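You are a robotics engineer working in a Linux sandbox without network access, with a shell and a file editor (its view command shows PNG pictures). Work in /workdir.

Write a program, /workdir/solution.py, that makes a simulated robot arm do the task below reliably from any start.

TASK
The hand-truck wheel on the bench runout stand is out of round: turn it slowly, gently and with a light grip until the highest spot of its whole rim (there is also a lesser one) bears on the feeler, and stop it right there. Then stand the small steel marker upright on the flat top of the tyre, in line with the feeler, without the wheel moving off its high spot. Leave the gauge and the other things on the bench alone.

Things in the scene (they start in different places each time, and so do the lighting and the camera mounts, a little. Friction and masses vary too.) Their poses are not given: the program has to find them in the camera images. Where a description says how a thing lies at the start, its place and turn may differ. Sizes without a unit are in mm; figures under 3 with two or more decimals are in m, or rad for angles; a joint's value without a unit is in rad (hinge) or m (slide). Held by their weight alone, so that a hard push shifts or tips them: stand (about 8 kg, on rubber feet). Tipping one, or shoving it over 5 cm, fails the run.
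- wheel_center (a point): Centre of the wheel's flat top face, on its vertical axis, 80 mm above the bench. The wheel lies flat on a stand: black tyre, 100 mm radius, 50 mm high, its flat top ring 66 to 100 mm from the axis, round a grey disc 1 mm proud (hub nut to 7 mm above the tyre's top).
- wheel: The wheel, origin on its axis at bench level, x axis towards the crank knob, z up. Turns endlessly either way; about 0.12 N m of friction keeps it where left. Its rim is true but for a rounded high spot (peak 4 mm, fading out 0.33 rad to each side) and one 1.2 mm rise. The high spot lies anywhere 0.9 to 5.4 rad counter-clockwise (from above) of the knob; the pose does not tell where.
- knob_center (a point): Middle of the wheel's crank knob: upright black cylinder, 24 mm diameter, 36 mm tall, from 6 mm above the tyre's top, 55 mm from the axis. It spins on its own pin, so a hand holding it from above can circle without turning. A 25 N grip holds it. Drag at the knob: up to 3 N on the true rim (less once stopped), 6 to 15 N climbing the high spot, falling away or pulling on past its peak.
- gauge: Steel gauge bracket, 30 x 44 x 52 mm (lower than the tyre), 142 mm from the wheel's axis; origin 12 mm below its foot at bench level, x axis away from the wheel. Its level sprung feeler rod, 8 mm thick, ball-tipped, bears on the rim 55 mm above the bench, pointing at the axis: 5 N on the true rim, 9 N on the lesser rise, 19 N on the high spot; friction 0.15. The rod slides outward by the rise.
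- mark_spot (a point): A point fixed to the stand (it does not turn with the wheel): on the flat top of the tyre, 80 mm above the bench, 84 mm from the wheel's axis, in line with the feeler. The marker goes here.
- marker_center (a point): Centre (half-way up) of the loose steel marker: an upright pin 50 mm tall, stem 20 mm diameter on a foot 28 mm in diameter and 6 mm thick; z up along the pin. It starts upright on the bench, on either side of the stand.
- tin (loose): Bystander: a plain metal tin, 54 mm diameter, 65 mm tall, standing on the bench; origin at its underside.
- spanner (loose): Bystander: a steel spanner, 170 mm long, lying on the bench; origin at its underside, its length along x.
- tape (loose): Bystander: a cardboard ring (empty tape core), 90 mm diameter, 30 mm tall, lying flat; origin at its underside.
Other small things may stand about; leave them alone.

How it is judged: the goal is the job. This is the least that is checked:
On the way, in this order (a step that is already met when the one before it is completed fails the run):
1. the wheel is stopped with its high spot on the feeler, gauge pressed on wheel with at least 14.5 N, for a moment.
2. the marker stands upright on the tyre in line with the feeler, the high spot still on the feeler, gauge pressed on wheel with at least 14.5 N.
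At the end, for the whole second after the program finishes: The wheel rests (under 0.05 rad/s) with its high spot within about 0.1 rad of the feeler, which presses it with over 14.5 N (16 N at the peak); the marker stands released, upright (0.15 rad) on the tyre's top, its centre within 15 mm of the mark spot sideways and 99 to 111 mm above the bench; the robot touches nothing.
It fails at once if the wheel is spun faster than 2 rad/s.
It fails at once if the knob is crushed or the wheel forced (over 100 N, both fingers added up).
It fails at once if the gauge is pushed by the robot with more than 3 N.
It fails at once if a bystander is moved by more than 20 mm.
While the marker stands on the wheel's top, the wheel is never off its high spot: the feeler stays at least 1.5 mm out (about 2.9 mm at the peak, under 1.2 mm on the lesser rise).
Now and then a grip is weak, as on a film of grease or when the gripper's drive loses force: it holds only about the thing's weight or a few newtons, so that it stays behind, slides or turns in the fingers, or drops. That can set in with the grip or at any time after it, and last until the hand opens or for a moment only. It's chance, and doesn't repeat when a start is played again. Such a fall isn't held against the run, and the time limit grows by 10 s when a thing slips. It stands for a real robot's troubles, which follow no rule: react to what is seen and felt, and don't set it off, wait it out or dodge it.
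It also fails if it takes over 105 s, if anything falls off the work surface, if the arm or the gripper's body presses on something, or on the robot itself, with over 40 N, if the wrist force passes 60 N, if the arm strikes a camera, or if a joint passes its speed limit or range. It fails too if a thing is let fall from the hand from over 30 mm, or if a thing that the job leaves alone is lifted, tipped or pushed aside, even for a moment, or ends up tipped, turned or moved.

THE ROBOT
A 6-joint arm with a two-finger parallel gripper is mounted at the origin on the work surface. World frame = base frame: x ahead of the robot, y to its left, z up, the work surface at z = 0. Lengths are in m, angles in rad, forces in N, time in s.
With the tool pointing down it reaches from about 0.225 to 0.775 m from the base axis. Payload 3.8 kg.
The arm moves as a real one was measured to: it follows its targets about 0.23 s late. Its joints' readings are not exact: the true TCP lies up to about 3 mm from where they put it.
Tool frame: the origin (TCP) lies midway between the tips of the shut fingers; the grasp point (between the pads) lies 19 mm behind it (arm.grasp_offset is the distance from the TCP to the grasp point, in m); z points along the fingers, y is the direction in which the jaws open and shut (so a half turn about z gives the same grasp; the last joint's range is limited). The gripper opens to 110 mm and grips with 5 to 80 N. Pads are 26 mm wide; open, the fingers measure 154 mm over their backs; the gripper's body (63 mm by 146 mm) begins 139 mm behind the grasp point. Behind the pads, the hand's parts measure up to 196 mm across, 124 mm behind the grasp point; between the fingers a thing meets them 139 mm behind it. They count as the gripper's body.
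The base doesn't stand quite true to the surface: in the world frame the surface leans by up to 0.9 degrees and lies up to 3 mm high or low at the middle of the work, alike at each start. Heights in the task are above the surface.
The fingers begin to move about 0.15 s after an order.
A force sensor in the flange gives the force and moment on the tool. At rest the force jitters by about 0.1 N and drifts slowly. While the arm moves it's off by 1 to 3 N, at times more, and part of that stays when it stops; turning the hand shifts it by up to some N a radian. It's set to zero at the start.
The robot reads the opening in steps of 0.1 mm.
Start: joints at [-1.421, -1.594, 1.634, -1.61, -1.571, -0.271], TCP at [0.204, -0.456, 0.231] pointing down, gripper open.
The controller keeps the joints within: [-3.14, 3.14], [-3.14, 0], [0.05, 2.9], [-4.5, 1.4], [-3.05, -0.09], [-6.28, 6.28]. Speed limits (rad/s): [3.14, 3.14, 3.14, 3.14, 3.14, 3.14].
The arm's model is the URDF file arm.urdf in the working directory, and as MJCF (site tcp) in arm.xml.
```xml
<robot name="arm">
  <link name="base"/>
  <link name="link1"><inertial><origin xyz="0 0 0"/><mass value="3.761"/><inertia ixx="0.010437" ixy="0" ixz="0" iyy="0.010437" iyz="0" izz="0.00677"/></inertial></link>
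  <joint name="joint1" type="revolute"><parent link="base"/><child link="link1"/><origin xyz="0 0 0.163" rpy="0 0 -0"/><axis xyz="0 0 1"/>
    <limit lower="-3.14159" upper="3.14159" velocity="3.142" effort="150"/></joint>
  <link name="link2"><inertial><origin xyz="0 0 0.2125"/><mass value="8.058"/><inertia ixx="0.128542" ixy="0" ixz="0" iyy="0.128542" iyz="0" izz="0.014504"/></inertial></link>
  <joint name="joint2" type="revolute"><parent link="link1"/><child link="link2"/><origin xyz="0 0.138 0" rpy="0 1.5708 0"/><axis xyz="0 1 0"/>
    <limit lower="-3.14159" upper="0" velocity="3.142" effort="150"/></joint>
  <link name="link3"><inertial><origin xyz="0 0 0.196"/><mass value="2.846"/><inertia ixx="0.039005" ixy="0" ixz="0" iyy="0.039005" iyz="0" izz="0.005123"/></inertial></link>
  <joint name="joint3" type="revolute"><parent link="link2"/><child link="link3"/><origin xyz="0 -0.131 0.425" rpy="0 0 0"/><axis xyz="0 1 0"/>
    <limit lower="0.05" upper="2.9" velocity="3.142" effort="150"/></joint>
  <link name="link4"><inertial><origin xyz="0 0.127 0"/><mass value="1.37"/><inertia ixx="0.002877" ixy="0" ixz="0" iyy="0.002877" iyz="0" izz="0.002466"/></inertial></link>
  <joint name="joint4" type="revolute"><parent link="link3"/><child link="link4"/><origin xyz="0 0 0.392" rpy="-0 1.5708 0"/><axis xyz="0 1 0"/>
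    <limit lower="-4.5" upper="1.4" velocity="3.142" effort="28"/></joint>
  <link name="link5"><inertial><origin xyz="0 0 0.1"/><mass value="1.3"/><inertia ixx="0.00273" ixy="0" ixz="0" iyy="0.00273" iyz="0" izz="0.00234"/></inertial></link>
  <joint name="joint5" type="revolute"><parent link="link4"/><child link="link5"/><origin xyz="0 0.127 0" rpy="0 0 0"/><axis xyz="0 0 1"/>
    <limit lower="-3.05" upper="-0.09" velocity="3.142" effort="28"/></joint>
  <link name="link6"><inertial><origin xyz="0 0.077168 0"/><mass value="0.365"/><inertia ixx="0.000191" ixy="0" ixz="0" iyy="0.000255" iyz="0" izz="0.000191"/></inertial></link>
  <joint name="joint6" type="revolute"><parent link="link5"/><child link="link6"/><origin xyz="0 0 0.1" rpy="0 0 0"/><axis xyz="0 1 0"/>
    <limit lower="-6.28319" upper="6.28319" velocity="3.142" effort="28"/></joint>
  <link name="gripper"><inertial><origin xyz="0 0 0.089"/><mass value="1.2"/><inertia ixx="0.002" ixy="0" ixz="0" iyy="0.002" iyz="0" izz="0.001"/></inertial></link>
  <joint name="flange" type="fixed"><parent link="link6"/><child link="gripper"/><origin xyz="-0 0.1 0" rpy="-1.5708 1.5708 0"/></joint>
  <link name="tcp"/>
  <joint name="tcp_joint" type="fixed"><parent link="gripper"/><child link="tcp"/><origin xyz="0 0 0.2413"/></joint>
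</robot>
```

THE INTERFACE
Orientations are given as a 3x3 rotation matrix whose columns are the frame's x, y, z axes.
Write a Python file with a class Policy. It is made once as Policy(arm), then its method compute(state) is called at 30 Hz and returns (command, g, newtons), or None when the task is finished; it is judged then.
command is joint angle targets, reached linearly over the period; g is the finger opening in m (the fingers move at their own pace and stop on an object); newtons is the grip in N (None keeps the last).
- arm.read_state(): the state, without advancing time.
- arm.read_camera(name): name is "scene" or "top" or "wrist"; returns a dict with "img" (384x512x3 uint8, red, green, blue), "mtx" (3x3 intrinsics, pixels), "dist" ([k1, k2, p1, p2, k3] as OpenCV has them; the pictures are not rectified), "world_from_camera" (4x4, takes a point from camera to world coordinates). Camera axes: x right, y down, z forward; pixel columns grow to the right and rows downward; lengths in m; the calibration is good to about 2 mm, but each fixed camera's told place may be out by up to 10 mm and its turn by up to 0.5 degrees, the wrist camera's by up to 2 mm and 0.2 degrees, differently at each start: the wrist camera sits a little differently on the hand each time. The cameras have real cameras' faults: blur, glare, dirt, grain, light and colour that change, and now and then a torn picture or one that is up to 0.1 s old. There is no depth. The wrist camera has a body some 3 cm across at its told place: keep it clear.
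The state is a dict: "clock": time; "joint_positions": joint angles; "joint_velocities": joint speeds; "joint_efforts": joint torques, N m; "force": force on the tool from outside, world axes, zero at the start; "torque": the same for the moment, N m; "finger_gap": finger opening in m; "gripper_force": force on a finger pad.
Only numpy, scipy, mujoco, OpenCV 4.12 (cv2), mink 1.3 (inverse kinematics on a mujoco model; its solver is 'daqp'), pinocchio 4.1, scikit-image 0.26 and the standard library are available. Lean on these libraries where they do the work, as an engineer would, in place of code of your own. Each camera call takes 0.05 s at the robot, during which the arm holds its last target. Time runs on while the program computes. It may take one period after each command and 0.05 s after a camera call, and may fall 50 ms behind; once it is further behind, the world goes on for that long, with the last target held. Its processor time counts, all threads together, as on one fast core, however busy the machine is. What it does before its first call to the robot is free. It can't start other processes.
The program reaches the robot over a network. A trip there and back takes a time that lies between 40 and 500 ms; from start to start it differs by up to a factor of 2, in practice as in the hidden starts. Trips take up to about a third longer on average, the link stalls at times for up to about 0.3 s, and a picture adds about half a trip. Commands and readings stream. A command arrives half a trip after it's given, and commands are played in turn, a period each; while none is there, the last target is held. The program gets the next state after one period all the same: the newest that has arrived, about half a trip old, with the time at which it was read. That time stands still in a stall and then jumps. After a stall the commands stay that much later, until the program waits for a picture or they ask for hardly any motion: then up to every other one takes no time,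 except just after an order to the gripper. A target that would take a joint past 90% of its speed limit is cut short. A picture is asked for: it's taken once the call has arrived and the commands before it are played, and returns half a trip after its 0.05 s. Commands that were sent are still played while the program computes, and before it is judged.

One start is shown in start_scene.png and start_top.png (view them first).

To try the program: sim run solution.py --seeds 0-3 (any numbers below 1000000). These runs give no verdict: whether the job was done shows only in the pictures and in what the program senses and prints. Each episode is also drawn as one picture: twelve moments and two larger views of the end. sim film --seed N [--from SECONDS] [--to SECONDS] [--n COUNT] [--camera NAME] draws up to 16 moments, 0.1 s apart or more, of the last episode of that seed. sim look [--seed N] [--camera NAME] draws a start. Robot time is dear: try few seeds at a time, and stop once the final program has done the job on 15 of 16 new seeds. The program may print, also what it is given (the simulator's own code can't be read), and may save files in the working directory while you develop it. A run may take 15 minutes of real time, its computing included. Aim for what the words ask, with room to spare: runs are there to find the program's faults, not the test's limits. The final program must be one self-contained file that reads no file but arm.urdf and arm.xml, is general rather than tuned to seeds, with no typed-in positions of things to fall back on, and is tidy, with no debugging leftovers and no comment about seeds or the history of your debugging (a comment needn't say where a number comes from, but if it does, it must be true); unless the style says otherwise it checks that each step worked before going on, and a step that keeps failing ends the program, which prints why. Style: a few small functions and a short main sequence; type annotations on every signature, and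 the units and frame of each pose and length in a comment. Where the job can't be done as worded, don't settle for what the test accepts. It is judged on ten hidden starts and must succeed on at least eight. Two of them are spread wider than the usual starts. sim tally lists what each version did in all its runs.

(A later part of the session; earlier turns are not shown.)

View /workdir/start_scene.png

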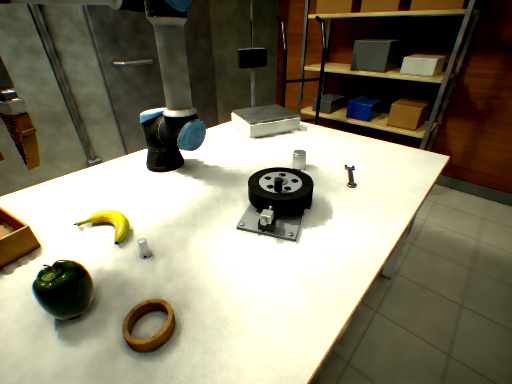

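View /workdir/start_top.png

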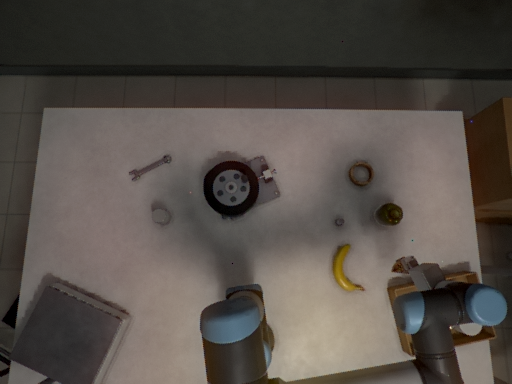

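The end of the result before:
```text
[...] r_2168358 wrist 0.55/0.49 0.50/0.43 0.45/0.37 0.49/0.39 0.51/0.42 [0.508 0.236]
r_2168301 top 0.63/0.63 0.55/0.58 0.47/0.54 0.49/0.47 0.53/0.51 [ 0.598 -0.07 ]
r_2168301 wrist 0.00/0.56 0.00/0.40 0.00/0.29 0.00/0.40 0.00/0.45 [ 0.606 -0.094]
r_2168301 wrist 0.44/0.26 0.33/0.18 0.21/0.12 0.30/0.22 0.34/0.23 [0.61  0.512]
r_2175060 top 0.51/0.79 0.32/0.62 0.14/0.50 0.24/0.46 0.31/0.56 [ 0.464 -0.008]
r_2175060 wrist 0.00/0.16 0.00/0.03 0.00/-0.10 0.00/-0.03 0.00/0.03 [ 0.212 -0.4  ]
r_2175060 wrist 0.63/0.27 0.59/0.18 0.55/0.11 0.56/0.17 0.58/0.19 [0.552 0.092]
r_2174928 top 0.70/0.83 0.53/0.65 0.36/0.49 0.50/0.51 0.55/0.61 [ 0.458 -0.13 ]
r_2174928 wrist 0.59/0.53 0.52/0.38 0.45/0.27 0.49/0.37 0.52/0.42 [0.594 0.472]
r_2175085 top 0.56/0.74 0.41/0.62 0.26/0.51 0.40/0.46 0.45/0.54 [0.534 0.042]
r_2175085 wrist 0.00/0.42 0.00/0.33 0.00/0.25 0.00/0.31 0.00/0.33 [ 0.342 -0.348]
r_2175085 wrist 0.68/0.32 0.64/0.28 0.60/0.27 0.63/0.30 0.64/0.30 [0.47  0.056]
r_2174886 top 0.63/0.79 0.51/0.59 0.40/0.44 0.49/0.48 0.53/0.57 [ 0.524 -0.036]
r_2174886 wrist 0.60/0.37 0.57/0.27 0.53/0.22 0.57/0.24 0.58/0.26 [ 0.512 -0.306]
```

```bash
cd /workdir; sed -i 's/^        near=/        c=spot_wheel(View(S[0]));k=np.linalg.norm(poses[:,:2]-c[:2],axis=1)>.175;poses=poses[k];m=m[k]\n        near=/; s/(0,.03),(.5,.03),(1,.03),(1,.036),(.7,.036)/(0,.03),(1,.036),(1,.045),(1.5,.045),(1,.055)/' dev/t4.py; python dev/t4.py
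```

```text
ex1_17992163570 top 0.50/0.56 0.30/0.23 0.37/0.27 0.31/0.21 0.47/0.31 [ 0.254 -0.51 ]
r_2168358 top 0.51/0.57 0.24/0.29 0.39/0.34 0.33/0.27 0.48/0.36 [ 0.32  -0.324]
r_2168358 wrist 0.00/0.40 0.00/0.20 0.00/0.28 0.00/0.22 0.00/0.27 [ 0.452 -0.314]
r_2168358 wrist 0.55/0.49 0.49/0.39 0.50/0.41 0.48/0.37 0.53/0.39 [0.508 0.236]
r_2168301 top 0.63/0.48 0.49/0.25 0.48/0.28 0.42/0.21 0.49/0.29 [0.422 0.396]
r_2168301 wrist 0.00/0.42 0.00/0.25 0.00/0.27 0.00/0.25 0.00/0.25 [ 0.608 -0.45 ]
r_2168301 wrist 0.44/0.26 0.30/0.22 0.37/0.23 0.34/0.22 0.43/0.24 [0.608 0.508]
r_2175060 top 0.51/0.57 0.24/0.29 0.39/0.34 0.33/0.27 0.48/0.36 [ 0.32  -0.324]
r_2175060 wrist 0.00/0.16 0.00/-0.03 0.00/0.09 0.00/0.06 0.00/0.11 [ 0.224 -0.61 ]
Traceback (most recent call last):
  File "/workdir/dev/t4.py", line 23, in <module>
    out.append(f"{sc[near].max() if near.any() else 0:.2f}/{sc[~near].max():.2f}")
                                                            ~~~~~~~~~~~~~^^
ValueError: zero-size array to reduction operation maximum which has no identity
```

```bash
cd /workdir; cat > dev/src.py <<'E'
"""Crank a wheel until its high spot bears on the feeler, then stand the marker on the tyre.

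The wrist camera measures the whole rim, so the wheel is turned straight to its high spot; the
drag at the knob and a second look confirm it.

Units are m, rad, N and s. Everything is in the world (robot base) frame unless a comment says
otherwise. A bearing is an angle about the vertical, counter-clockwise from the x axis.
  wheel pose:  x, y, z of the centre of the top face; bearing of the knob
  marker pose: x, y, z of the centre of the foot's underside; bearing and lean of the pin
  hand pose:   x, y, z of the TCP; bearing of the tool's x axis; pitch about its y axis (0 = down)
"""
from collections.abc import Callable, Generator
from dataclasses import dataclass
from typing import Any

import cv2
import mink
import mujoco
import numpy as np
from scipy import optimize
from scipy.spatial.transform import Rotation

Array = np.ndarray
Score = Callable[[Array], Array]  # rates each row of an array of poses
Steps = Generator[None, None, Any]  # a routine that yields once per control period

PERIOD = 1 / 30  # s
UP = np.array([0.0, 0.0, 1.0])  # world frame
TYRE_TOP = 0.080  # m above the bench
TYRE_RADIUS, CRANK_RADIUS, MARK_RADIUS = 0.100, 0.055, 0.084  # m from the wheel's axis
HIGH_SPOT_REACH = 0.33  # rad from its peak to the true rim
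RIM_BEARINGS = np.linspace(0, 2 * np.pi, 720, endpoint=False)  # rad from the knob
KNOB_WIDTH, STEM_WIDTH = 0.024, 0.020  # m
HALF_OPEN, FULLY_OPEN = 0.050, 0.110  # m between the fingers
KNOB_GRIP, MARKER_GRIP = 20.0, 15.0  # N
GRASP_HEIGHT = 0.022  # m along the marker from under its foot to the TCP
TOPPLED = np.pi / 2 + 0.09  # rad: lean of a marker that lies on its foot's edge and its tip
SENSOR_LEVER = 0.326  # m along the tool from the point the moment is read about to the pads


class Failure(Exception):
    """A step that cannot be completed."""


# ---------------------------------------------------------------- outlines
# An outline is an (n, 2, 3) array of short segments, in m. Where the contrast is known,
# the brighter side is on a segment's left, seen from above.

def heading(bearing: Array | float) -> Array:
    """Level unit vector(s) at a bearing."""
    return np.stack([np.cos(bearing), np.sin(bearing), np.zeros_like(bearing)], -1)


def wrap(angle: Array | float, period: float = 2 * np.pi) -> Array | float:
    return (angle + period / 2) % period - period / 2


def arc(centre: Array, radius: float, start: float, stop: float, count: int) -> Array:
    angles = np.linspace(start, stop, count, endpoint=False) + (stop - start) / count / 2
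    return centre + radius * heading(angles[:, None] + np.sign(stop - start) * np.array([-0.02, 0.02]))


def lines(corners: list[tuple[float, float]], z: float, count: int) -> Array:
    sides = [np.linspace((*a, z), (*b, z), count + 1) for a, b in zip(corners, corners[1:])]
    return np.concatenate([np.stack([side[:-1], side[1:]], 1) for side in sides])


# Wheel frame: origin at the centre of the top face, x towards the knob, z up.
TYRE = np.concatenate([arc(0.001 * UP, 0.066, 0, 2 * np.pi, 48), arc(0 * UP, TYRE_RADIUS, 2 * np.pi, 0, 48)])
HOLES = np.concatenate([arc(0.045 * heading(bearing) + 0.001 * UP, 0.0105, 2 * np.pi, 0, 16)
                        for bearing in np.pi / 5 * np.arange(1, 10, 2)])
KNOB_CORE = np.array([(0.053, y, z) for y in (-0.005, 0, 0.005) for z in (0.007, 0.012, 0.017)])
# Stand frame: the same origin, x towards the gauge. Base plate, feeler rod and top of the bracket.
GAUGE = np.concatenate([
    *(lines([(0.080, s * 0.085), (0.162, s * 0.085), (0.162, s * 0.030)], -0.068, 8) for s in (-1, 1)),
    *(lines([(0.110, s * 0.004), (0.125, s * 0.004)], -0.025, 3) for s in (-1, 1)),
    lines([(0.127, -0.015), (0.157, -0.015), (0.157, 0.015), (0.127, 0.015), (0.127, -0.015)], -0.016, 6)])
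# Marker frame: origin under the foot, z along the pin, x towards the camera. Tip, foot and stem.
MARKER = np.concatenate([
    arc(0.050 * UP, 0.010, 0, 2 * np.pi, 12), arc(0 * UP, 0.014, -1.4, 1.4, 6),
    *(arc(0.006 * UP, 0.014, s * 0.8, s * 2.3, 4) for s in (-1, 1)),
    *(lines([(0.010, s * 0.010), (0.048, s * 0.010)], 0.0, 6)[..., ::-1] for s in (-1, 1))])
# Relative to the point of the bench under a marker: a ring on which the bench should be bare.
SURROUNDINGS = arc(0.02 * UP, 0.052, 0, 2 * np.pi, 16)
# Tool frame: corners of a hull round the fully open finger on the +y side.
FINGER = np.array([(x, y, z) for x in (-0.016, 0.016) for y, z in ((0.052, 0.004), (0.052, -0.17), (0.11, -0.12))])


# ---------------------------------------------------------------- vision

class View:
    """An undistorted camera picture against which outlines in the world frame are scored."""

    def __init__(self, shot: dict, tool: Array | None = None) -> None:
        """tool: the 4x4 world-from-tool pose, given if the open fingers are to be masked out."""
        pose = np.asarray(shot["world_from_camera"])
        self.eye = pose[:3, 3]  # m, world
        self.projection = shot["mtx"] @ np.linalg.inv(pose)[:3]
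        grey = cv2.undistort(shot["img"].mean(2, dtype=np.float32) + 1, shot["mtx"], np.asarray(shot["dist"]))
        valid = (grey > 0).astype(np.uint8)
        for side in () if tool is None else (1, -1):
            corners = self.project(FINGER * (1, side, 1) @ tool[:3, :3].T + tool[:3, 3])
            cv2.fillConvexPoly(valid, cv2.convexHull(corners.astype(np.int32)), 0)
        valid = cv2.erode(valid, np.ones((7, 7)))
        self.grey = cv2.GaussianBlur(grey, (0, 0), 0.9)
        slope = np.dstack(np.gradient(self.grey)[::-1]) * valid[..., None]
        self.slope = slope / (1 + 2 * np.median(np.linalg.norm(slope, axis=2)[valid > 0]))  # in noise levels

    def project(self, points: Array) -> Array:
        pixels = points.reshape(-1, 3) @ self.projection[:, :3].T + self.projection[:, 3]
        return (pixels[:, :2] / pixels[:, 2:]).astype(np.float32).reshape(*points.shape[:-1], 2)

    def edges(self, outlines: Array) -> tuple[Array, Array]:
        """Brightness slopes across and along the segments of (k, n, 2, 3) outlines."""
        start, end = np.moveaxis(self.project(outlines), 2, 0)
        dx, dy = np.moveaxis(end - start, -1, 0)
        slope = cv2.remap(self.slope, (start + end) / 2, None, cv2.INTER_LINEAR)
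        gx, gy = np.moveaxis(slope, -1, 0) / (np.hypot(dx, dy) + 1e-9)
        return gx * dy - gy * dx, gx * dx + gy * dy

    def match(self, outlines: Array, signed: bool = False, sharp: bool = False) -> Array:
        """Share of each outline that lies along edges. sharp: favour strong edges, for exact fits."""
        across, along = self.edges(outlines)
        power = across ** 2 + along ** 2 + 1
        agreement = across / np.sqrt(power) if signed else (across ** 2 - along ** 2) / power
        return (agreement * power ** 0.25 if sharp else agreement).mean(1)

    def clutter(self, outlines: Array) -> Array:
        """Share of each outline that meets edges of any direction."""
        power = np.hypot(*self.edges(outlines)) ** 2
        return (power / (power + 4)).mean(1)


def placed(outline: Array, poses: Array) -> Array:
    """Copies of an outline, or of points, at the given wheel poses."""
    turned = outline.reshape(-1, 3) @ Rotation.from_rotvec(-poses[:, 3:] * UP).as_matrix()
    return (turned + poses[:, None, :3]).reshape(-1, *outline.shape)


def grid(*axes: Array | float) -> Array:
    return np.stack(np.meshgrid(*axes, indexing="ij"), -1).reshape(-1, len(axes))


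def span(centre: float, reach: float, step: float) -> Array:
    return centre + np.arange(-reach, reach + step / 2, step)


def rate(score: Score, poses: Array) -> Array:
    return np.concatenate([score(part) for part in np.array_split(poses, len(poses) // 1000 + 1)])


def best(score: Score, poses: Array) -> Array:
    return poses[rate(score, poses).argmax()]


def refine(score: Score, pose: Array, scale: list[float]) -> Array:
    """The best pose within four times `scale` of the given one, entry by entry."""
    simplex = np.vstack([np.zeros(len(pose)), np.eye(len(pose))])
    fit = optimize.minimize(lambda u: -score((pose + u * scale)[None])[0], simplex[0], method="Nelder-Mead",
                            bounds=[(-4, 4)] * len(pose), options={"initial_simplex": simplex, "xatol": 0.03, "fatol": 1e-3})
    return pose + fit.x * scale


def spot_wheel(view: View) -> Array | None:
    """Rough centre of the wheel's top face, searched for all over the space ahead of the robot."""
    poses = grid(np.arange(0.2, 0.85, 0.005), np.arange(-0.5, 0.5, 0.005), TYRE_TOP, 0.0)
    fit = rate(lambda p: view.match(placed(TYRE[::3], p), signed=True), poses)
    print('top', fit.max()) #DBG
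    return poses[fit.argmax(), :3] if fit.max() > 0.45 else None


def fit_wheel(view: View, near: Array) -> Array | None:
    """The wheel's pose, given roughly its centre; None if it is not clearly seen."""
    def score(outline: Array, sharp: bool = False) -> Score:
        return lambda poses: view.match(placed(outline, poses), True, sharp)

    face = np.concatenate([TYRE, HOLES])
    pose = best(score(TYRE[::2]), grid(span(near[0], 0.04, 0.002), span(near[1], 0.04, 0.002), near[2], 0.0))
    pose = refine(score(TYRE, True), pose, [0.001, 0.001, 0.004, 0])
    pose = best(score(HOLES), grid(*pose[:3], np.arange(0, 0.4 * np.pi, 0.02)))
    pose = refine(score(face, True), pose, [0.0005, 0.0005, 0.002, 0.01])
    poses = grid(*pose[:3], pose[3] + 0.4 * np.pi * np.arange(5))  # the holes repeat, but the knob is dark
    shade = cv2.remap(view.grey, view.project(placed(KNOB_CORE, poses)), None, cv2.INTER_LINEAR).mean(1)
    print('wheel', poses[shade.argmin()], score(face)(poses)[0], shade.min() / np.sort(shade)[1]) #DBG
    clear = score(face)(poses)[0] > 0.6 and shade.min() < 0.9 * np.sort(shade)[1]
    return poses[shade.argmin()] if clear else None


def clear_peak(fit: Array, width: float) -> float | None:
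    """The one of RIM_BEARINGS with the best fit, if it stands out from those over `width` rad away."""
    bearing = RIM_BEARINGS[fit.argmax()]
    rival = fit[abs(wrap(RIM_BEARINGS - bearing)) > width].max()
    print('  peak', width, round(bearing, 3), round(float(fit.max()), 2), round(float(rival), 2)) #DBG
    return bearing if fit.max() > max(rival, 0) + 0.12 else None


def match_gauge(view: View, wheel: Array) -> Array:
    """How well the gauge fits at each of RIM_BEARINGS, taken here in the world frame."""
    return view.match(placed(GAUGE, grid(*wheel[:3], RIM_BEARINGS)))


def runout(view: View, wheel: Array) -> Array:
    """Rise of the rim's outline (m) at RIM_BEARINGS; NaN where it cannot be seen."""
    radii = TYRE_RADIUS + np.arange(-0.004, 0.007, 0.0002)
    ring = heading(wheel[3] + RIM_BEARINGS[:, None] + np.array([0.01, -0.01]))
    across, _ = view.edges(wheel[:3] + radii[:, None, None, None] * ring)
    radius = np.where(across.max(0) > 1, radii[across.argmax(0)], np.nan)
    basis = heading(RIM_BEARINGS) + UP  # weights of a circle's offset and radius
    circle = optimize.least_squares(lambda c: np.nan_to_num(radius - basis @ c), np.nanmedian(radius) * UP,
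                                    loss="cauchy", f_scale=0.0003, x_scale=0.001)
    return radius - basis @ circle.x


def match_high_spot(view: View, wheel: Array) -> Array:
    """How much better a high spot at each of RIM_BEARINGS explains the rim than a true rim does."""
    outward = heading(wheel[3] + RIM_BEARINGS)
    sight = wheel[:3] + TYRE_RADIUS * outward - view.eye
    hidden = 0.003 * (sight * outward).sum(1) / -sight[:, 2]  # the bulge ends a little below the top face
    hump = 0.004 * (1 - (wrap(RIM_BEARINGS - RIM_BEARINGS[:, None]) / HIGH_SPOT_REACH) ** 2)
    rise = runout(view, wheel)
    gain = np.exp(-((rise - np.maximum(hump - hidden, 0)) / 0.0012) ** 2) - np.exp(-(rise / 0.0012) ** 2)
    return np.nansum(gain, axis=1) * RIM_BEARINGS[1] / (2 * HIGH_SPOT_REACH)


def marker_axis(poses: Array) -> Array:
    return np.sin(poses[..., 4:]) * heading(poses[..., 3]) + np.cos(poses[..., 4:]) * UP


def match_marker(view: View, poses: Array, sharp: bool = False) -> Array:
    axis = marker_axis(poses)
    side = np.cross(axis, view.eye - poses[:, :3])
    side /= np.linalg.norm(side, axis=1, keepdims=True) + 1e-9
    points = MARKER.reshape(-1, 3) @ np.stack([np.cross(side, axis), side, axis], 1) + poses[:, None, :3]
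    return view.match(points.reshape(-1, *MARKER.shape), sharp=sharp)


def marker_guesses(view: View, supports: Array, may_lie: bool) -> list[Array]:
    """Up to three likely marker poses, best first, on the given points of the bench or wheel."""
    poses = np.c_[supports, np.tile((np.pi, 0.0), (len(supports), 1))]
    if may_lie:
        busy = rate(lambda p: view.clutter(p[:, None, None] + 0.25 * SURROUNDINGS), supports[::2]) > 0.2
        for bearing in np.arange(0, 2 * np.pi, np.pi / 12):
            feet = supports[::2][busy] + 0.014 * UP - 0.025 * heading(bearing)
            poses = np.r_[poses, np.c_[feet, np.tile((bearing, TOPPLED), (len(feet), 1))]]
    middles = poses[:, :3] + 0.025 * marker_axis(poses) * (1, 1, 0)
    fit = rate(lambda p: match_marker(view, p), poses)
    on_bench = np.flatnonzero((fit > 0.2) & (poses[:, 2] < TYRE_TOP / 2))
    if len(on_bench):
        fit[on_bench] -= rate(lambda p: view.clutter(p[:, None, None] + SURROUNDINGS), middles[on_bench])
    guesses = []
    while len(guesses) < 3 and fit.max() > 0.28:
        guesses.append(poses[fit.argmax()])
        print('guess', fit.max(), guesses[-1]) #DBG
        fit[np.linalg.norm(middles - middles[fit.argmax()], axis=1) < 0.04] = 0
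    return guesses


def fit_marker(views: list[View], guess: Array) -> Array | None:
    """The marker's pose near a guessed one with the same lean; None if it is not there."""
    def score(sharp: bool) -> Score:
        return lambda poses: np.mean([match_marker(view, poses, sharp) for view in views], 0)

    x, y, z, bearing, lean = guess
    bearings = np.r_[span(bearing, 0.2, 0.1)] if lean else bearing
    poses = grid(span(x, 0.014, 0.002), span(y, 0.014, 0.002), span(z, 0.004, 0.004), bearings, lean)
    if lean:  # the same, end for end
        poses = np.r_[poses, poses + np.c_[0.05 * heading(poses[:, 3]), np.tile((np.pi, 0.0), (len(poses), 1))]]
    pose = refine(score(True), best(score(False), poses), [0.001, 0.001, 0.001, 0.03 if lean else 0, 0])
    print('marker', pose, score(False)(pose[None])[0]) #DBG
    return pose if score(False)(pose[None])[0] > 0.4 else None


# ---------------------------------------------------------------- robot

def orientation(pose: Array) -> Array:
    """The tool's 3x3 world-from-tool rotation at a hand pose."""
    return Rotation.from_euler("ZXY", [pose[3], np.pi, pose[4]]).as_matrix()


class Robot:
    """Holds the present command and the newest state, and offers motions as routines."""

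    def __init__(self, arm: Any) -> None:
        self.arm = arm
        self.model = mink.Configuration(mujoco.MjModel.from_xml_path("arm.xml"))
        self.task = mink.FrameTask("tcp", "site", position_cost=1.0, orientation_cost=1.0)
        self.state = arm.read_state()
        self.joints = np.array(self.state["joint_positions"])
        tool = self.tool()
        self.pose = np.array([*tool[:3, 3], np.arctan2(tool[1, 0], tool[0, 0]), 0.0])  # commanded hand pose
        self.opening, self.grip = FULLY_OPEN, KNOB_GRIP
        self.camera_shift = np.zeros(3)  # m, tool frame: the wrist camera's true place less its told one

    def tool(self) -> Array:
        """The measured 4x4 world-from-tool pose."""
        self.model.update(np.asarray(self.state["joint_positions"]))
        return self.model.get_transform_frame_to_world("tcp", "site").as_matrix()

    def load(self) -> Array:
        """Force on the fingers in the tool frame. The sideways parts come from the steadier moment."""
        axes = self.tool()[:3, :3].T
        moment, force = axes @ self.state["torque"], axes @ self.state["force"]
        return np.array([moment[1] / SENSOR_LEVER, -moment[0] / SENSOR_LEVER, force[2]])

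    def average(self, reading: Callable[[], Array]) -> Steps:
        readings = []
        for _ in range(6):
            yield
            readings.append(reading())
        return np.mean(readings, 0)

    def step(self, pose: Array) -> Steps:
        """Command a hand pose close to the last one, for one period."""
        self.model.update(self.joints)
        self.task.set_target(mink.SE3.from_rotation_and_translation(mink.SO3.from_matrix(orientation(pose)), pose[:3]))
        for _ in range(12):
            self.model.integrate_inplace(mink.solve_ik(self.model, [self.task], 1.0, "daqp", damping=1e-5), 1.0)
            if np.linalg.norm(self.task.compute_error(self.model)) < 2e-5:
                break
        else:
            raise Failure(f"the hand cannot reach {np.round(pose, 3)}")
        self.pose, self.joints = pose, self.model.q.copy()
        yield

    def settle(self) -> Steps:
        """Wait until the readings show that the arm has played its commands and rests."""
        for _ in range(75):
            yield
            if (np.abs(self.state["joint_positions"] - self.joints).max() < 0.003
                    and np.abs(self.state["joint_velocities"]).max() < 0.006):
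                return

    def move(self, pose: Array, speed: float = 0.3) -> Steps:
        """Move straight and smoothly to a hand pose, at a mean speed of at most `speed` m/s."""
        start, change = self.pose, pose - self.pose
        seconds = max(np.linalg.norm(change[:3]) / speed, np.abs(change[3:] * (1, 1.7)).max() / 1.2) + 0.3
        for u in np.linspace(0, 1, round(seconds / PERIOD) + 1)[1:]:
            yield from self.step(start + change * (1 - np.cos(np.pi * u)) / 2)

    def move_to_height(self, z: float, speed: float = 0.15) -> Steps:
        yield from self.move(np.r_[self.pose[:2], z, self.pose[3:]], speed)

    def touch_down(self, expected: float) -> Steps:
        """Sink until something bears on the hand, or until well past the TCP height at which it should."""
        yield from self.settle()
        free = yield from self.average(lambda: self.state["force"][2])
        while (height := self.pose[2] - expected) > -0.009 and self.state["force"][2] < free + 3:
            yield from self.step(raised(self.pose, -PERIOD * (0.012 if height > 0.007 else 0.004)))
        print('touch', self.tool()[2, 3] - expected, self.state['force'][2] - free) #DBG
        yield from self.step(np.r_[self.pose[:2], self.tool()[2, 3], self.pose[3:]])

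    def fingers(self, opening: float, grip: float) -> Steps:
        """Order an opening and wait until the fingers have stopped; returns the gap."""
        self.opening, self.grip = opening, grip
        start, gaps = self.state["clock"], {}
        while self.state["clock"] < start + 2.5:
            yield
            gaps[self.state["clock"]] = self.state["finger_gap"]
            seen = list(gaps.values())
            obeyed = abs(seen[-1] - seen[0]) > 0.002 or abs(seen[-1] - opening) < 0.002
            if obeyed and len(seen) > 5 and np.ptp(seen[-6:]) < 0.0003:
                break
        return self.state["finger_gap"]

    def look(self, pose: Array) -> Steps:
        """Go to a hand pose and return the wrist camera's view from it."""
        self.opening = FULLY_OPEN
        yield from self.move(pose)
        yield from self.settle()
        shot, tool = dict(self.arm.read_camera("wrist")), self.tool()
        shot["world_from_camera"] = np.array(shot["world_from_camera"])
        shot["world_from_camera"][:3, 3] += tool[:3, :3] @ self.camera_shift
        return View(shot, tool)


def raised(pose: Array, height: float) -> Array:
    return pose + (0, 0, height, 0, 0)


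def viewpoint(point: Array, offset: tuple[float, float, float], yaw: float = np.pi) -> Array:
    """The hand pose, pointing down, whose TCP is `offset` (m, tool frame) from a point."""
    pose = np.r_[point, yaw, 0.0]
    return pose + np.r_[orientation(pose) @ offset, 0, 0]


# ---------------------------------------------------------------- the wheel

@dataclass
class Stand:
    centre: Array  # m, world: centre of the wheel's top face
    knob: float  # rad, world: bearing from the centre
    feeler: float  # rad, world: bearing from the centre
    high_spot: float  # rad, wheel frame: bearing from the knob

    def turn_needed(self) -> float:
        return wrap(self.feeler - self.knob - self.high_spot)

    def mark_spot(self) -> Array:
        return self.centre + MARK_RADIUS * heading(self.feeler)

    def supports(self, near: Array, reach: float, wheel_too: bool) -> Array:
        """Points (m, world) round a place where the marker could rest: on the bench, and maybe the wheel."""
        points = grid(span(near[0], reach, 0.002), span(near[1], reach, 0.002), self.centre[2])
        x, y, _ = Rotation.from_rotvec(-self.feeler * UP).apply(points - self.centre).T  # stand frame
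        on_bench = (np.hypot(x, y) > 0.115) & ((x < 0) | (x > 0.19) | (abs(y) > 0.095))
        off_knob = np.linalg.norm(points - self.centre - CRANK_RADIUS * heading(self.knob), axis=1) > 0.025
        points[on_bench, 2] -= TYRE_TOP
        return points[on_bench | (wheel_too & off_knob & (np.hypot(x, y) < TYRE_RADIUS))]


def take_overview(robot: Robot) -> tuple[View, Array]:
    """A view from the top camera and the wheel's rough centre in it."""
    for _ in range(4):
        view = View(robot.arm.read_camera("top"))
        if (centre := spot_wheel(view)) is not None:
            return view, centre
    raise Failure("the top camera shows no wheel")


def look_at_wheel(robot: Robot, centre: Array, yaw: float) -> Steps:
    """A wrist view of the wheel and the wheel's pose in it."""
    for shift in (0.0, 0.03, 0.06):
        view = yield from robot.look(viewpoint(centre, (shift, 0, -0.17), yaw))
        if (wheel := fit_wheel(view, centre)) is not None:
            return view, wheel
    raise Failure("the wheel cannot be made out")


def survey(robot: Robot, centre: Array) -> Steps:
    """Measure the stand from opposite sides, which also shows the wrist camera's mounting error."""
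    for yaw in (0.0, 1.0, 2.0):
        looks = [(yield from look_at_wheel(robot, centre, yaw)), (yield from look_at_wheel(robot, centre, yaw + np.pi))]
        feeler = clear_peak(np.mean([match_gauge(*look) for look in looks], 0), 0.15)
        high_spot = clear_peak(np.mean([match_high_spot(*look) for look in looks], 0), HIGH_SPOT_REACH)
        (_, first), (_, second) = looks
        centre = (first + second)[:3] / 2
        agree = abs(wrap(first[3] - second[3])) < 0.05 and np.linalg.norm(centre - first[:3]) < 0.008
        if agree and feeler is not None and high_spot is not None:
            robot.camera_shift = orientation(robot.pose).T @ (centre - second[:3]) * (1, 1, 0)
            return Stand(centre, first[3] + wrap(second[3] - first[3]) / 2, feeler, high_spot)
    raise Failure("the gauge or the high spot cannot be made out")


def remeasure(robot: Robot, stand: Stand) -> Steps:
    """Bring the stand's place and the wheel's turn up to date, looking down on the feeler."""
    for yaw in stand.feeler % (2 * np.pi) + wrap(stand.feeler) - stand.feeler % (2 * np.pi) + np.pi + np.array([0.0, 0.5, -0.5]):
        view, wheel = yield from look_at_wheel(robot, stand.centre, yaw)
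        if (feeler := clear_peak(match_gauge(view, wheel), 0.15)) is not None:
            print('moved', wheel[:3] - stand.centre, wrap(feeler - stand.feeler)) #DBG
            stand.centre, stand.knob, stand.feeler = wheel[:3], wheel[3], feeler
            high_spot = clear_peak(match_high_spot(view, wheel), HIGH_SPOT_REACH)
            if high_spot is not None and abs(wrap(high_spot - stand.high_spot)) < 0.15:
                stand.high_spot += wrap(high_spot - stand.high_spot) / 2
            print('turn needed', stand.turn_needed(), robot.state['clock']) #DBG
            return
    raise Failure("the gauge cannot be made out")


class Crank:
    """One hold on the knob. The hand turns with the wheel, so that a pad's face does the pushing.

    It gives way radially, and bears down on the knob so that the stand does not slide on the bench.
    """

    def __init__(self, robot: Robot, stand: Stand, press: float) -> None:
        self.robot, self.centre = robot, stand.centre
        self.press = press  # N, downwards
        self.bearing = stand.knob  # rad, world: commanded bearing of the hand from the wheel's axis
        self.twist = np.pi + wrap(stand.knob - np.pi, np.pi) - stand.knob  # rad: keeps the last joint in range
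        self.give = np.zeros(3)  # m, tool frame: offset from the knob's nominal circle
        self.free_load = np.zeros(3)  # N, tool frame: the reading before the grip
        self.gap = KNOB_WIDTH  # m between the fingers once they grip
        self.drags: list[tuple[float, float]] = []  # measured bearing (rad, world) and drag (N)

    def pose(self) -> Array:
        grasp = self.centre + CRANK_RADIUS * heading(self.bearing) + 0.008 * UP
        return viewpoint(grasp, tuple(self.give), self.bearing + self.twist)

    def measured_bearing(self) -> float:
        x, y, _ = self.robot.tool()[:3, 3] - self.centre
        return self.bearing + wrap(np.arctan2(y, x) - self.bearing)

    def take_hold(self) -> Steps:
        """Grip the knob; False if it is not between the fingers."""
        self.robot.opening = HALF_OPEN
        yield from self.robot.move(raised(self.pose(), 0.06))
        yield from self.robot.move(self.pose(), 0.08)
        yield from self.robot.settle()
        self.free_load = yield from self.robot.average(self.robot.load)
        self.gap = yield from self.robot.fingers(0.0, KNOB_GRIP)
        return abs(self.gap - KNOB_WIDTH) < 0.005 and (yield from self.dwell())

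    def advance(self, turn: float) -> Steps:
        """Turn a little for one period while giving way to the load; False if the hold has failed."""
        load = self.robot.load() - self.free_load
        self.give = np.clip(self.give + 1e-4 * PERIOD * np.array([load[0], 0, load[2] + self.press]), -0.011, 0.011)
        self.bearing += turn
        if turn:
            self.drags.append((self.measured_bearing(), abs(load[1])))
        yield from self.robot.step(self.pose())
        return abs(self.robot.state["finger_gap"] - self.gap) < 0.003 and np.linalg.norm(load) < 45

    def dwell(self) -> Steps:
        """Hold still until the late readings have caught up; False if the hold has failed."""
        for _ in range(40):
            if not (yield from self.advance(0.0)):
                return False
        return True

    def turn_to(self, goal: float) -> Steps:
        """Turn the knob to a bearing, slowly up the climb, then take up the arm's flex; False if the hold fails."""
        for _ in range(3):
            end, speed = self.bearing + goal - self.measured_bearing(), 0.0
            while abs(left := end - self.bearing) > 0.001:
                speed = min(speed + 0.6 * PERIOD, np.interp(abs(left), (0, 0.08, 0.4, 0.7), (0.03, 0.14, 0.14, 0.4)))
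                if not (yield from self.advance(np.sign(left) * speed * PERIOD)):
                    return False
            if not (yield from self.dwell()):
                return False
            print('crank', round(goal - self.measured_bearing(), 3), self.give, self.robot.load() - self.free_load) #DBG
            if abs(goal - self.measured_bearing()) < 0.015:
                break
        return True

    def missed_climb(self, goal: float) -> bool:
        """Whether, after a stretch of true rim, the drag stayed low on what should be the high spot's flank."""
        bearings, drags = np.reshape(self.drags, (-1, 2)).T
        away = abs(bearings - goal)
        flank, rim = drags[(away > 0.17) & (away < 0.26)], drags[away > 0.4]
        print('climb', np.mean(flank) if len(flank) else 0, np.median(rim) if len(rim) else 0, drags.max(initial=0)) #DBG
        return len(rim) > 30 and np.mean(flank) < 1.4 * np.median(rim)

    def let_go(self) -> Steps:
        yield from self.robot.fingers(HALF_OPEN, KNOB_GRIP)
        yield from self.robot.move_to_height(self.centre[2] + 0.08)


def turn_to_high_spot(robot: Robot, stand: Stand) -> Steps:
    for press in (14.0, 16.0, 18.0, 18.0):
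        crank, goal = Crank(robot, stand, press), stand.knob + stand.turn_needed()
        turned = (yield from crank.take_hold()) and (yield from crank.turn_to(goal))
        yield from crank.let_go()
        if turned and crank.missed_climb(goal):
            raise Failure("no climb was felt where the high spot was seen")
        yield from remeasure(robot, stand)
        if abs(stand.turn_needed()) < 0.04:
            return
        print(f"The high spot is still {stand.turn_needed():.2f} rad from the feeler.")
    raise Failure("the wheel does not stop on its high spot")


# ---------------------------------------------------------------- the marker

def inspect_marker(robot: Robot, guess: Array) -> Steps:
    """The marker's pose from two close, slanting views of a guessed one; None if it is not there."""
    views = []
    for side in (0.08, -0.08):
        views.append((yield from robot.look(viewpoint(guess[:3], (0.05, side, -0.15)))))
    return fit_marker(views, guess)


def find_marker(robot: Robot, stand: Stand, places: list[Array], dropped: bool) -> Steps:
    """Search round each place in turn. A dropped marker may have toppled or be on the wheel."""
    for place in places:
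        view = yield from robot.look(viewpoint(place * (1, 1, 0), (0.06, 0, -0.28)))
        for guess in marker_guesses(view, stand.supports(place, 0.2, dropped), dropped):
            if (marker := (yield from inspect_marker(robot, guess))) is not None:
                return marker
    raise Failure("the marker cannot be found")


def holds_marker(robot: Robot) -> bool:
    return abs(robot.state["finger_gap"] - STEM_WIDTH) < 0.005


def pick_marker(robot: Robot, marker: Array) -> Steps:
    """Grip the stem; False if that fails. For a toppled marker the hand takes on half the lean."""
    grasp = np.r_[marker[:3] + GRASP_HEIGHT * marker_axis(marker), marker[3] % (2 * np.pi), -marker[4] / 2]
    robot.opening = HALF_OPEN
    if marker[4]:
        yield from robot.move(np.r_[grasp[:2], robot.pose[2], grasp[3:]])
        yield from robot.move(raised(grasp, 0.012), 0.08)
        yield from robot.touch_down(grasp[2] - 0.004)
        yield from robot.move(raised(robot.pose, 0.002))
    else:
        yield from robot.move(raised(grasp, 0.08))
        yield from robot.move(grasp, 0.1)
    yield from robot.settle()
    yield from robot.fingers(0.0, MARKER_GRIP)
    print('gap', robot.state['finger_gap'], robot.state['gripper_force']) #DBG
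    return holds_marker(robot) and robot.state["gripper_force"] > MARKER_GRIP / 2


def carry_marker(robot: Robot, stand: Stand) -> Steps:
    """Carry the gripped marker over the knob, right it if need be, and set it down on the mark spot."""
    pitch = -robot.pose[4]
    yaw = robot.pose[3] - wrap(robot.pose[3]) if pitch else robot.pose[3]  # a pitched hand leans towards the base
    spot = np.r_[stand.mark_spot() + GRASP_HEIGHT * UP, yaw, pitch]
    yield from robot.move_to_height(spot[2] + 0.06)
    yield from robot.move(raised(spot, 0.06), 0.25)
    yield from robot.move(raised(spot, 0.02), 0.1)
    yield from robot.touch_down(spot[2])


def while_held(robot: Robot, routine: Steps) -> Steps:
    """Run a routine, but break it off if the marker leaves the fingers."""
    for _ in routine:
        yield
        if not holds_marker(robot):
            print("The marker slipped out of the fingers.")
            return


def place_marker(robot: Robot, stand: Stand, overview: View) -> Steps:
    sides = [np.array([stand.centre[0] - 0.05, y, 0.0]) for y in (0.33, -0.33)]  # m, world: viewpoints
    hints = marker_guesses(overview, stand.supports(np.array([0.8, 0.0]), 0.6, False), False)
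    places = [hint[:3] for hint in hints[:1]] + sides
    for attempt in range(4):
        marker = yield from find_marker(robot, stand, places, attempt > 0)
        if (yield from pick_marker(robot, marker)):
            yield from while_held(robot, carry_marker(robot, stand))
        last_held = robot.tool()[:3, 3]
        yield from robot.fingers(HALF_OPEN, MARKER_GRIP)
        yield from robot.move_to_height(max(robot.pose[2], stand.centre[2] + 0.09))
        if np.linalg.norm((last_held - stand.mark_spot())[:2]) < 0.02:
            seen = yield from inspect_marker(robot, np.r_[stand.mark_spot(), np.pi, 0.0])
            print('placed', None if seen is None else seen[:3] - stand.mark_spot()) #DBG
            if seen is not None and np.linalg.norm((seen[:3] - stand.mark_spot())[:2]) < 0.009:
                return
        print("The marker is not on the mark spot; looking for it.")
        places = [last_held, *sorted(sides, key=lambda side: np.linalg.norm(side - last_held))]
    raise Failure("the marker does not stay on the mark spot")


# ---------------------------------------------------------------- the job

def main(robot: Robot) -> Steps:
    overview, centre = take_overview(robot)
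    stand = yield from survey(robot, centre)
    print(stand.centre, robot.camera_shift, 'turn', stand.turn_needed()) #DBG
    yield from turn_to_high_spot(robot, stand)
    yield from place_marker(robot, stand, overview)
    yield from remeasure(robot, stand)
    if abs(stand.turn_needed()) > 0.07:
        raise Failure("the wheel has moved off its high spot")
    print(f"Done: the marker stands on the tyre, the high spot {abs(stand.turn_needed()):.3f} rad from the feeler.")


class Policy:
    def __init__(self, arm: Any) -> None:
        self.robot = Robot(arm)
        self.job = main(self.robot)

    def compute(self, state: dict) -> tuple[Array, float, float] | None:
        self.robot.state = state
        try:
            next(self.job)
        except StopIteration:
            return None
        except Failure as failure:
            print(f"Stopped: {failure}.")
            return None
        return self.robot.joints, self.robot.opening, self.robot.grip
E
python - <<'E'
s=open('/workdir/dev/src.py').read()
s=s.replace("stand.feeler % (2 * np.pi) + wrap(stand.feeler) - stand.feeler % (2 * np.pi) + np.pi +","wrap(stand.feeler) + np.pi +")
s=s.replace("np.r_[span(bearing, 0.2, 0.1)]","span(bearing, 0.2, 0.1)")
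s=s.replace('''    def supports(self, near: Array, reach: float, wheel_too: bool) -> Array:
        """Points (m, world) round a place where the marker could rest: on the bench, and maybe the wheel."""
        points = grid(span(near[0], reach, 0.002), span(near[1], reach, 0.002), self.centre[2])''','''    def supports(self, xs: Array, ys: Array, wheel_too: bool) -> Array:
        """The points (m, world) of a grid at which the marker could rest: on the bench, and maybe the wheel."""
        points = grid(xs, ys, self.centre[2])''')
s=s.replace('''        for guess in marker_guesses(view, stand.supports(place, 0.2, dropped), dropped):''','''        supports = stand.supports(span(place[0], 0.18, 0.002), span(place[1], 0.22, 0.002), dropped)
        for guess in marker_guesses(view, supports, dropped):''')
s=s.replace('''    hints = marker_guesses(overview, stand.supports(np.array([0.8, 0.0]), 0.6, False), False)
    places = [hint[:3] for hint in hints[:1]] + sides''','''    bench = stand.supports(np.arange(0.25, 0.75, 0.0025), np.arange(-0.6, 0.6, 0.0025), False)
    places = [guess[:3] for guess in marker_guesses(overview, bench, False)[:1]] + sides''')
open('/workdir/dev/src.py','w').write(s)
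E
cat dev/src.py dev/log.py > dev/run.py; sim run dev/run.py --seeds 6-11
```

```text
seed 6: ran (71.93 s, 0.67 s of it while the program computed)
  peaks (forces smoothed over 0.04 s; joint_speed as a share of its limit): {'wrist_N': 24.33, 'joint_speed': 0.74}
  printed:
    top 0.9447093
    wheel [ 0.576  -0.0598  0.0822  0.0361] 0.9221723 0.651354
    wheel [ 0.5744 -0.0588  0.0823  0.0484] 0.9517437 0.60282034
      peak 0.15 5.89 0.54 0.09
      peak 0.33 3.752 0.64 -0.22
    [ 0.5752 -0.0593  0.0822] [-0.0008 -0.0005  0.    ] turn 2.095777153190796
    crank 0.057 [-0.0013  0.      0.0028] [ -1.3308 -18.7734 -13.7509]
    crank -0.001 [-0.0015  0.      0.0029] [ -0.7512 -18.0894 -14.1779]
    climb 13.915416937835934 5.211079814711239 20.283352115111402
    wheel [ 0.5751 -0.0593  0.0817  2.0978] 0.9207729 0.5652374
      peak 0.15 5.89 0.64 0.17
    moved [-0.0001  0.0001 -0.0005] 0.0
      peak 0.33 3.735 0.77 0.01
    turn needed 0.04892250943662324 28.3917
    The high spot is still 0.05 rad from the feeler.
    crank 0.013 [0.0006 0.     0.0023] [  2.4266   3.5049 -15.9883]
    climb 0 0 13.89415794405726
    wheel [ 0.5752 -0.0592  0.0814  2.1111] 0.9215879 0.5391585
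      peak 0.15 5.89 0.66 0.15
    moved [ 0.0001  0.     -0.0003] 0.0
      peak 0.33 3.735 0.78 -0.01
    turn needed 0.040016718917538885 38.675
    The high spot is still 0.04 rad from the feeler.
    crank 0.014 [0.0007 0.     0.0024] [  2.4418   3.0598 -18.0256]
    climb 0 0 6.38806024931417
    wheel [ 0.5752 -0.0593  0.0817  2.1182] 0.92471033 0.56037396
      peak 0.15 5.89 0.69 0.18
    moved [ 0.     -0.      0.0003] 0.0
      peak 0.33 3.726 0.75 -0.01
    turn needed 0.03941987219010734 48.85
    guess 0.6056543 [ 0.5375 -0.3275  0.0017  3.1416  0.    ]
    guess 0.42687696 [ 0.335  -0.3375  0.0017  3.1416  0.    ]
    guess 0.32061407 [0.6425 0.44   0.0017 3.1416 0.    ]
    guess 0.5444253 [ 0.5415 -0.3255  0.0017  3.1416  0.    ]
    guess 0.34894413 [ 0.6415 -0.4075  0.0017  3.1416  0.    ]
    guess 0.28874195 [ 0.6475 -0.3415  0.0017  3.1416  0.    ]
    marker [ 0.538  -0.3275  0.0012  3.1416  0.    ] 0.4377885
    gap 0.017536 14.996294347934054
    touch 0.006065936230152141 4.016768168987887
    marker [ 0.6531 -0.0917  0.0863  3.1416  0.    ] 0.7443239
    placed [ 0.0003 -0.0003  0.0046]
    wheel [ 0.5751 -0.0592  0.0815  2.0987] 0.91453415 0.57961816
      peak 0.15 5.89 0.63 0.18
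    moved [-0.0001  0.0001 -0.0002] 0.0
      peak 0.33 3.744 0.78 0.01
    turn needed 0.05346824285985541 70.175
    Done: the marker stands on the tyre, the high spot 0.053 rad from the feeler.
    saved dev/data/r_2179801.pk 70.175
seed 7: ran (52.21 s, 0.59 s of it while the program computed)
  peaks (forces smoothed over 0.04 s; joint_speed as a share of its limit): {'wrist_N': 24.63, 'joint_speed': 0.71}
  printed:
    top 0.9316679
    wheel [0.5658 0.0507 0.0828 5.3472] 0.91719663 0.45783368
    wheel [0.5637 0.0531 0.0822 5.3481] 0.9612476 0.49725989
      peak 0.15 5.533 0.64 0.09
      peak 0.33 4.835 0.64 -0.3
    [0.5648 0.0519 0.0825] [-0.001  -0.0012 -0.    ] turn 1.6336329813899537
    crank 0.074 [0.0019 0.     0.0024] [  0.4706 -18.8164 -13.7038]
    crank 0.001 [0.0019 0.     0.0025] [ -0.026  -18.9944 -13.666 ]
    climb 15.27079441564943 5.098120894765554 20.248396308834348
    wheel [0.5648 0.0519 0.0824 0.6711] 0.9455326 0.5163587
      peak 0.15 5.533 0.72 0.14
    moved [ 0.0001  0.0001 -0.0001] 0.0
      peak 0.33 4.817 0.69 0.01
    turn needed 0.03578241213717259 26.7167
    guess 0.49750233 [0.4475 0.41   0.0024 3.1416 0.    ]
    guess 0.37694266 [0.68   0.4575 0.0024 3.1416 0.    ]
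    guess 0.33885163 [ 0.26   -0.52    0.0024  3.1416  0.    ]
    guess 0.6710272 [0.4495 0.412  0.0024 3.1416 0.    ]
    guess 0.40098196 [0.5575 0.418  0.0024 3.1416 0.    ]
    guess 0.28658623 [0.4095 0.416  0.0024 3.1416 0.    ]
    marker [0.4499 0.4132 0.006  3.1416 0.    ] 0.6016507
    gap 0.017673 14.99583488108783
    touch -1.680413315449658e-05 3.0015741453424925
    marker [ 0.6266 -0.005   0.0853  3.1416  0.    ] 0.7786266
    placed [0.0003 0.0003 0.0029]
    wheel [0.5649 0.0519 0.0827 0.6712] 0.9372167 0.521602
      peak 0.15 5.533 0.73 0.14
    moved [ 0.0001 -0.      0.0003] 0.0
      peak 0.33 4.817 0.7 0.03
    turn needed 0.0400309022976435 50.625
    Done: the marker stands on the tyre, the high spot 0.040 rad from the feeler.
    saved dev/data/r_2179459.pk 50.625
seed 8: ran (59.16 s, 0.57 s of it while the program computed)
  peaks (forces smoothed over 0.04 s; joint_speed as a share of its limit): {'wrist_N': 24.97, 'joint_speed': 0.73}
  printed:
    top 0.931356
    wheel [0.5171 0.0858 0.0824 0.9176] 0.9422094 0.5811954
    wheel [0.5149 0.0881 0.0823 0.9186] 0.9706022 0.5007934
      peak 0.15 0.585 0.58 0.13
      peak 0.33 2.67 0.62 -0.33
    [0.516  0.0869 0.0824] [-0.0011 -0.0011 -0.    ] turn -3.003742673765151
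    crank -0.072 [-0.0021  0.      0.0046] [ -1.048   19.9473 -13.5493]
    crank 0.005 [-0.0024  0.      0.0044] [ -0.8067  17.3023 -13.9935]
    climb 16.09028896324539 5.743729399455544 20.146028358211037
    wheel [0.5158 0.0869 0.0817 4.213 ] 0.9226084 0.4335481
      peak 0.15 0.585 0.73 0.26
    moved [-0.0002 -0.0001 -0.0007] 0.0
      peak 0.33 2.653 0.75 -0.05
    turn needed -0.006710369609717048 31.8083
    guess 0.29993412 [ 0.3375 -0.4025  0.0017  3.1416  0.    ]
    guess 0.47349104 [ 0.3455 -0.4125  0.0017  3.1416  0.    ]
    marker [ 0.3414 -0.4122 -0.0044  3.1416  0.    ] 0.6003636
    gap 0.017673 14.996505357128736
    touch 0.0004580338834070108 3.9420808478739597
    marker [0.586  0.1329 0.0857 3.1416 0.    ] 0.79862416
    placed [ 0.0001 -0.0003  0.004 ]
    wheel [0.5158 0.0869 0.0817 4.2102] 0.91456085 0.43066776
      peak 0.15 0.585 0.71 0.24
    moved [0.0001 0.     0.    ] 0.0
      peak 0.33 2.653 0.78 -0.02
    turn needed 0.00043280434986581184 57.45
    Done: the marker stands on the tyre, the high spot 0.000 rad from the feeler.
    saved dev/data/r_2179585.pk 57.45
seed 9: ran (89.49 s, 1.38 s of it while the program computed)
  peaks (forces smoothed over 0.04 s; joint_speed as a share of its limit): {'wrist_N': 28.29, 'joint_speed': 0.7}
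  printed:
    top 0.93459415
    wheel [ 0.6025 -0.0351  0.0819  0.9783] 0.93594015 0.5190683
    wheel [ 0.6028 -0.0355  0.0816  0.9677] 0.93887484 0.5266984
      peak 0.15 0.785 0.54 0.11
      peak 0.33 5.018 0.64 -0.24
    [ 0.6026 -0.0353  0.0818] [ 0.0002  0.0002 -0.    ] turn 1.0777597305937991
    crank 0.06 [-0.001   0.      0.0035] [ -1.5617 -22.1988 -13.9289]
    crank 0.004 [-0.0012  0.      0.0036] [ -0.4614 -24.3789 -13.4917]
    climb 17.87999505149469 6.368298806402379 25.637552746160097
    wheel [ 0.6024 -0.0354  0.0812  1.9936] 0.9328039 0.5707872
      peak 0.15 0.785 0.58 0.18
    moved [-0.0002 -0.0001 -0.0006] 0.0
      peak 0.33 5.009 0.62 0.0
    turn needed 0.061528869669929875 25.7583
    The high spot is still 0.06 rad from the feeler.
    crank 0.043 [0.0003 0.     0.0028] [  1.2382  12.4654 -14.1118]
    crank -0.02 [0.0007 0.     0.0026] [  1.9637   2.2227 -18.5215]
    crank -0.012 [0.0009 0.     0.0023] [  0.0309  -1.1576 -15.3872]
    climb 0 0 19.03926741574485
    wheel [ 0.6025 -0.0353  0.0815  2.0449] 0.9301996 0.5588623
      peak 0.15 0.785 0.55 0.18
    moved [0.0001 0.0001 0.0003] 0.0
      peak 0.33 5.018 0.63 -0.05
    turn needed 0.008022280418690464 42.3
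    guess 0.40373552 [0.725  0.325  0.0015 3.1416 0.    ]
    guess 0.38976693 [0.6375 0.44   0.0015 3.1416 0.    ]
    guess 0.3212508 [ 0.5875 -0.235   0.0015  3.1416  0.    ]
    guess 0.581354 [0.723  0.331  0.0015 3.1416 0.    ]
    guess 0.36861604 [0.635  0.441  0.0015 3.1416 0.    ]
    guess 0.32603067 [0.685  0.375  0.0015 3.1416 0.    ]
    marker [ 0.7213  0.3334 -0.0028  3.1416  0.    ] 0.50892293
    gap 0.000411 0.0
    The marker is not on the mark spot; looking for it.
    guess 0.6014772 [0.7233 0.3314 0.0015 3.1416 0.    ]
    guess 0.39391443 [0.653  0.4671 0.0155 3.927  1.6608]
    guess 0.38422856 [0.6533 0.4154 0.0015 3.1416 0.    ]
    marker [ 0.7213  0.3333 -0.0027  3.1416  0.    ] 0.45810926
    gap 0.000411 0.0
    The marker is not on the mark spot; looking for it.
    guess 0.5957464 [0.7233 0.3313 0.0015 3.1416 0.    ]
    guess 0.39899614 [0.653  0.467  0.0155 3.927  1.6608]
    guess 0.3816127 [0.6533 0.4153 0.0015 3.1416 0.    ]
    marker [ 0.7213  0.3332 -0.0031  3.1416  0.    ] 0.47162485
    gap 0.000411 0.0
    The marker is not on the mark spot; looking for it.
    guess 0.5711716 [0.7233 0.3312 0.0015 3.1416 0.    ]
    guess 0.38910994 [0.6533 0.4152 0.0015 3.1416 0.    ]
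    guess 0.3515373 [0.653  0.4669 0.0155 3.927  1.6608]
    marker [ 0.7213  0.3333 -0.0026  3.1416  0.    ] 0.46929786
    gap 0.000411 0.0
    The marker is not on the mark spot; looking for it.
    Stopped: the marker does not stay on the mark spot.
    saved dev/data/r_2179946.pk 87.8917
seed 10: ran (65.93 s, 0.56 s of it while the program computed)
  peaks (forces smoothed over 0.04 s; joint_speed as a share of its limit): {'wrist_N': 28.75, 'joint_speed': 0.74}
  printed:
    top 0.9706298
    wheel [ 0.496  -0.101   0.0793  5.7474] 0.954379 0.5150734
    wheel [ 0.4929 -0.096   0.0789  5.7612] 0.95518994 0.55691457
      peak 0.15 5.742 0.59 0.1
      peak 0.33 1.51 0.54 -0.32
    [ 0.4944 -0.0985  0.0791] [-0.0015 -0.0025 -0.    ] turn -1.5218654855549782
    crank -0.078 [-0.0008  0.      0.0042] [ -0.0989  23.7576 -13.6346]
    crank 0.0 [-0.0009  0.      0.0042] [ -0.3954  22.8803 -14.164 ]
    climb 18.219884820879688 6.354797110876683 25.584031024642226
    wheel [ 0.4945 -0.0985  0.079   4.2685] 0.927949 0.46280318
      peak 0.15 5.751 0.73 0.21
    moved [ 0.0001  0.     -0.    ] 0.008726646259971993
      peak 0.33 1.501 0.77 -0.05
    turn needed -0.02297827669644148 25.875
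    guess 0.3797944 [ 0.6425  0.4825 -0.001   3.1416  0.    ]
    guess 0.3592152 [ 0.4975  0.31   -0.001   3.1416  0.    ]
    guess 0.2962659 [ 0.325  -0.335  -0.001   3.1416  0.    ]
    guess 0.5574148 [ 0.7385  0.4165 -0.001   3.1416  0.    ]
    guess 0.5440525 [ 0.6505  0.4845 -0.001   3.1416  0.    ]
    guess 0.3838547 [ 0.7065  0.4425 -0.001   3.1416  0.    ]
    marker [0.7423 0.4089 0.0023 3.1416 0.    ] 0.16769718
    marker [ 0.6459  0.4828 -0.0008  3.1416  0.    ] 0.33333462
    marker [0.7104 0.4305 0.0034 3.1416 0.    ] 0.09760802
    guess 0.80021834 [ 0.5005  0.31   -0.001   3.1416  0.    ]
    marker [ 0.5003  0.3077 -0.0028  3.1416  0.    ] 0.5245881
    gap 0.01781 14.993547810445307
    touch -0.006121444793398961 4.463472199475706
    marker [ 0.5684 -0.1413  0.0792  3.1416  0.    ] 0.8438085
    placed [ 0.0016 -0.0002  0.0002]
    wheel [ 0.4944 -0.0985  0.0791  4.2649] 0.9186585 0.46174803
      peak 0.15 5.742 0.72 0.17
    moved [-0.0001 -0.      0.    ] -0.008726646259971993
      peak 0.33 1.51 0.75 -0.05
    turn needed -0.03034455028647809 64.4
    Done: the marker stands on the tyre, the high spot 0.030 rad from the feeler.
    saved dev/data/r_2180473.pk 64.4
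seed 11: ran (51.58 s, 0.47 s of it while the program computed)
  peaks (forces smoothed over 0.04 s; joint_speed as a share of its limit): {'wrist_N': 24.95, 'joint_speed': 0.72}
  printed:
    top 0.9509462
    wheel [ 0.6234 -0.0868  0.0807  4.8532] 0.93352693 0.50054246
    wheel [ 0.6192 -0.0878  0.0798  4.8536] 0.9659512 0.6248462
      peak 0.15 5.175 0.49 0.09
      peak 0.33 5.079 0.67 -0.29
    [ 0.6213 -0.0873  0.0803] [-0.0021  0.0005 -0.    ] turn 1.525792596486931
    crank 0.073 [0.0023 0.     0.0022] [  0.5819 -19.194  -13.368 ]
    crank -0.0 [0.0023 0.     0.0024] [  0.1139 -18.447  -13.8605]
    climb 15.411026710882265 5.232868919508575 20.30064800137428
    wheel [ 0.6215 -0.0872  0.0806  0.0707] 0.949317 0.47839054
      peak 0.15 5.166 0.73 0.14
    moved [0.0002 0.0001 0.0003] -0.008726646259971993
      peak 0.33 5.079 0.76 -0.02
    turn needed 0.016540303630778297 26.425
    guess 0.43628317 [ 0.3225 -0.325   0.0006  3.1416  0.    ]
    guess 0.3846916 [ 0.435  -0.4125  0.0006  3.1416  0.    ]
    guess 0.49759716 [ 0.4465 -0.417   0.0006  3.1416  0.    ]
    guess 0.30329624 [ 0.3365 -0.345   0.0006  3.1416  0.    ]
    marker [ 0.4501 -0.415  -0.0028  3.1416  0.    ] 0.51768994
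    gap 0.017673 14.995943746904459
    touch 0.00012181771660765839 3.047166618426065
    marker [ 0.6581 -0.1628  0.083   3.1416  0.    ] 0.763441
    placed [-0.0002 -0.0001  0.0024]
    wheel [ 0.6214 -0.0871  0.0804  0.0721] 0.94559324 0.4758983
      peak 0.15 5.175 0.73 0.15
    moved [-0.      0.0001 -0.0002] 0.008726646259971993
      peak 0.33 5.07 0.74 -0.01
    turn needed 0.028247958356990566 50.0583
    Done: the marker stands on the tyre, the high spot 0.028 rad from the feeler.
    saved dev/data/r_2180363.pk 50.0583
seed 6 drawn, picture: /workdir/pics/film_14_6.png
seed 7 drawn, picture: /workdir/pics/film_14_7.png
seed 8 drawn, picture: /workdir/pics/film_14_8.png
seed 9 drawn, picture: /workdir/pics/film_14_9.png
seed 10 drawn, picture: /workdir/pics/film_14_10.png
seed 11 drawn, picture: /workdir/pics/film_14_11.png
6 run
```

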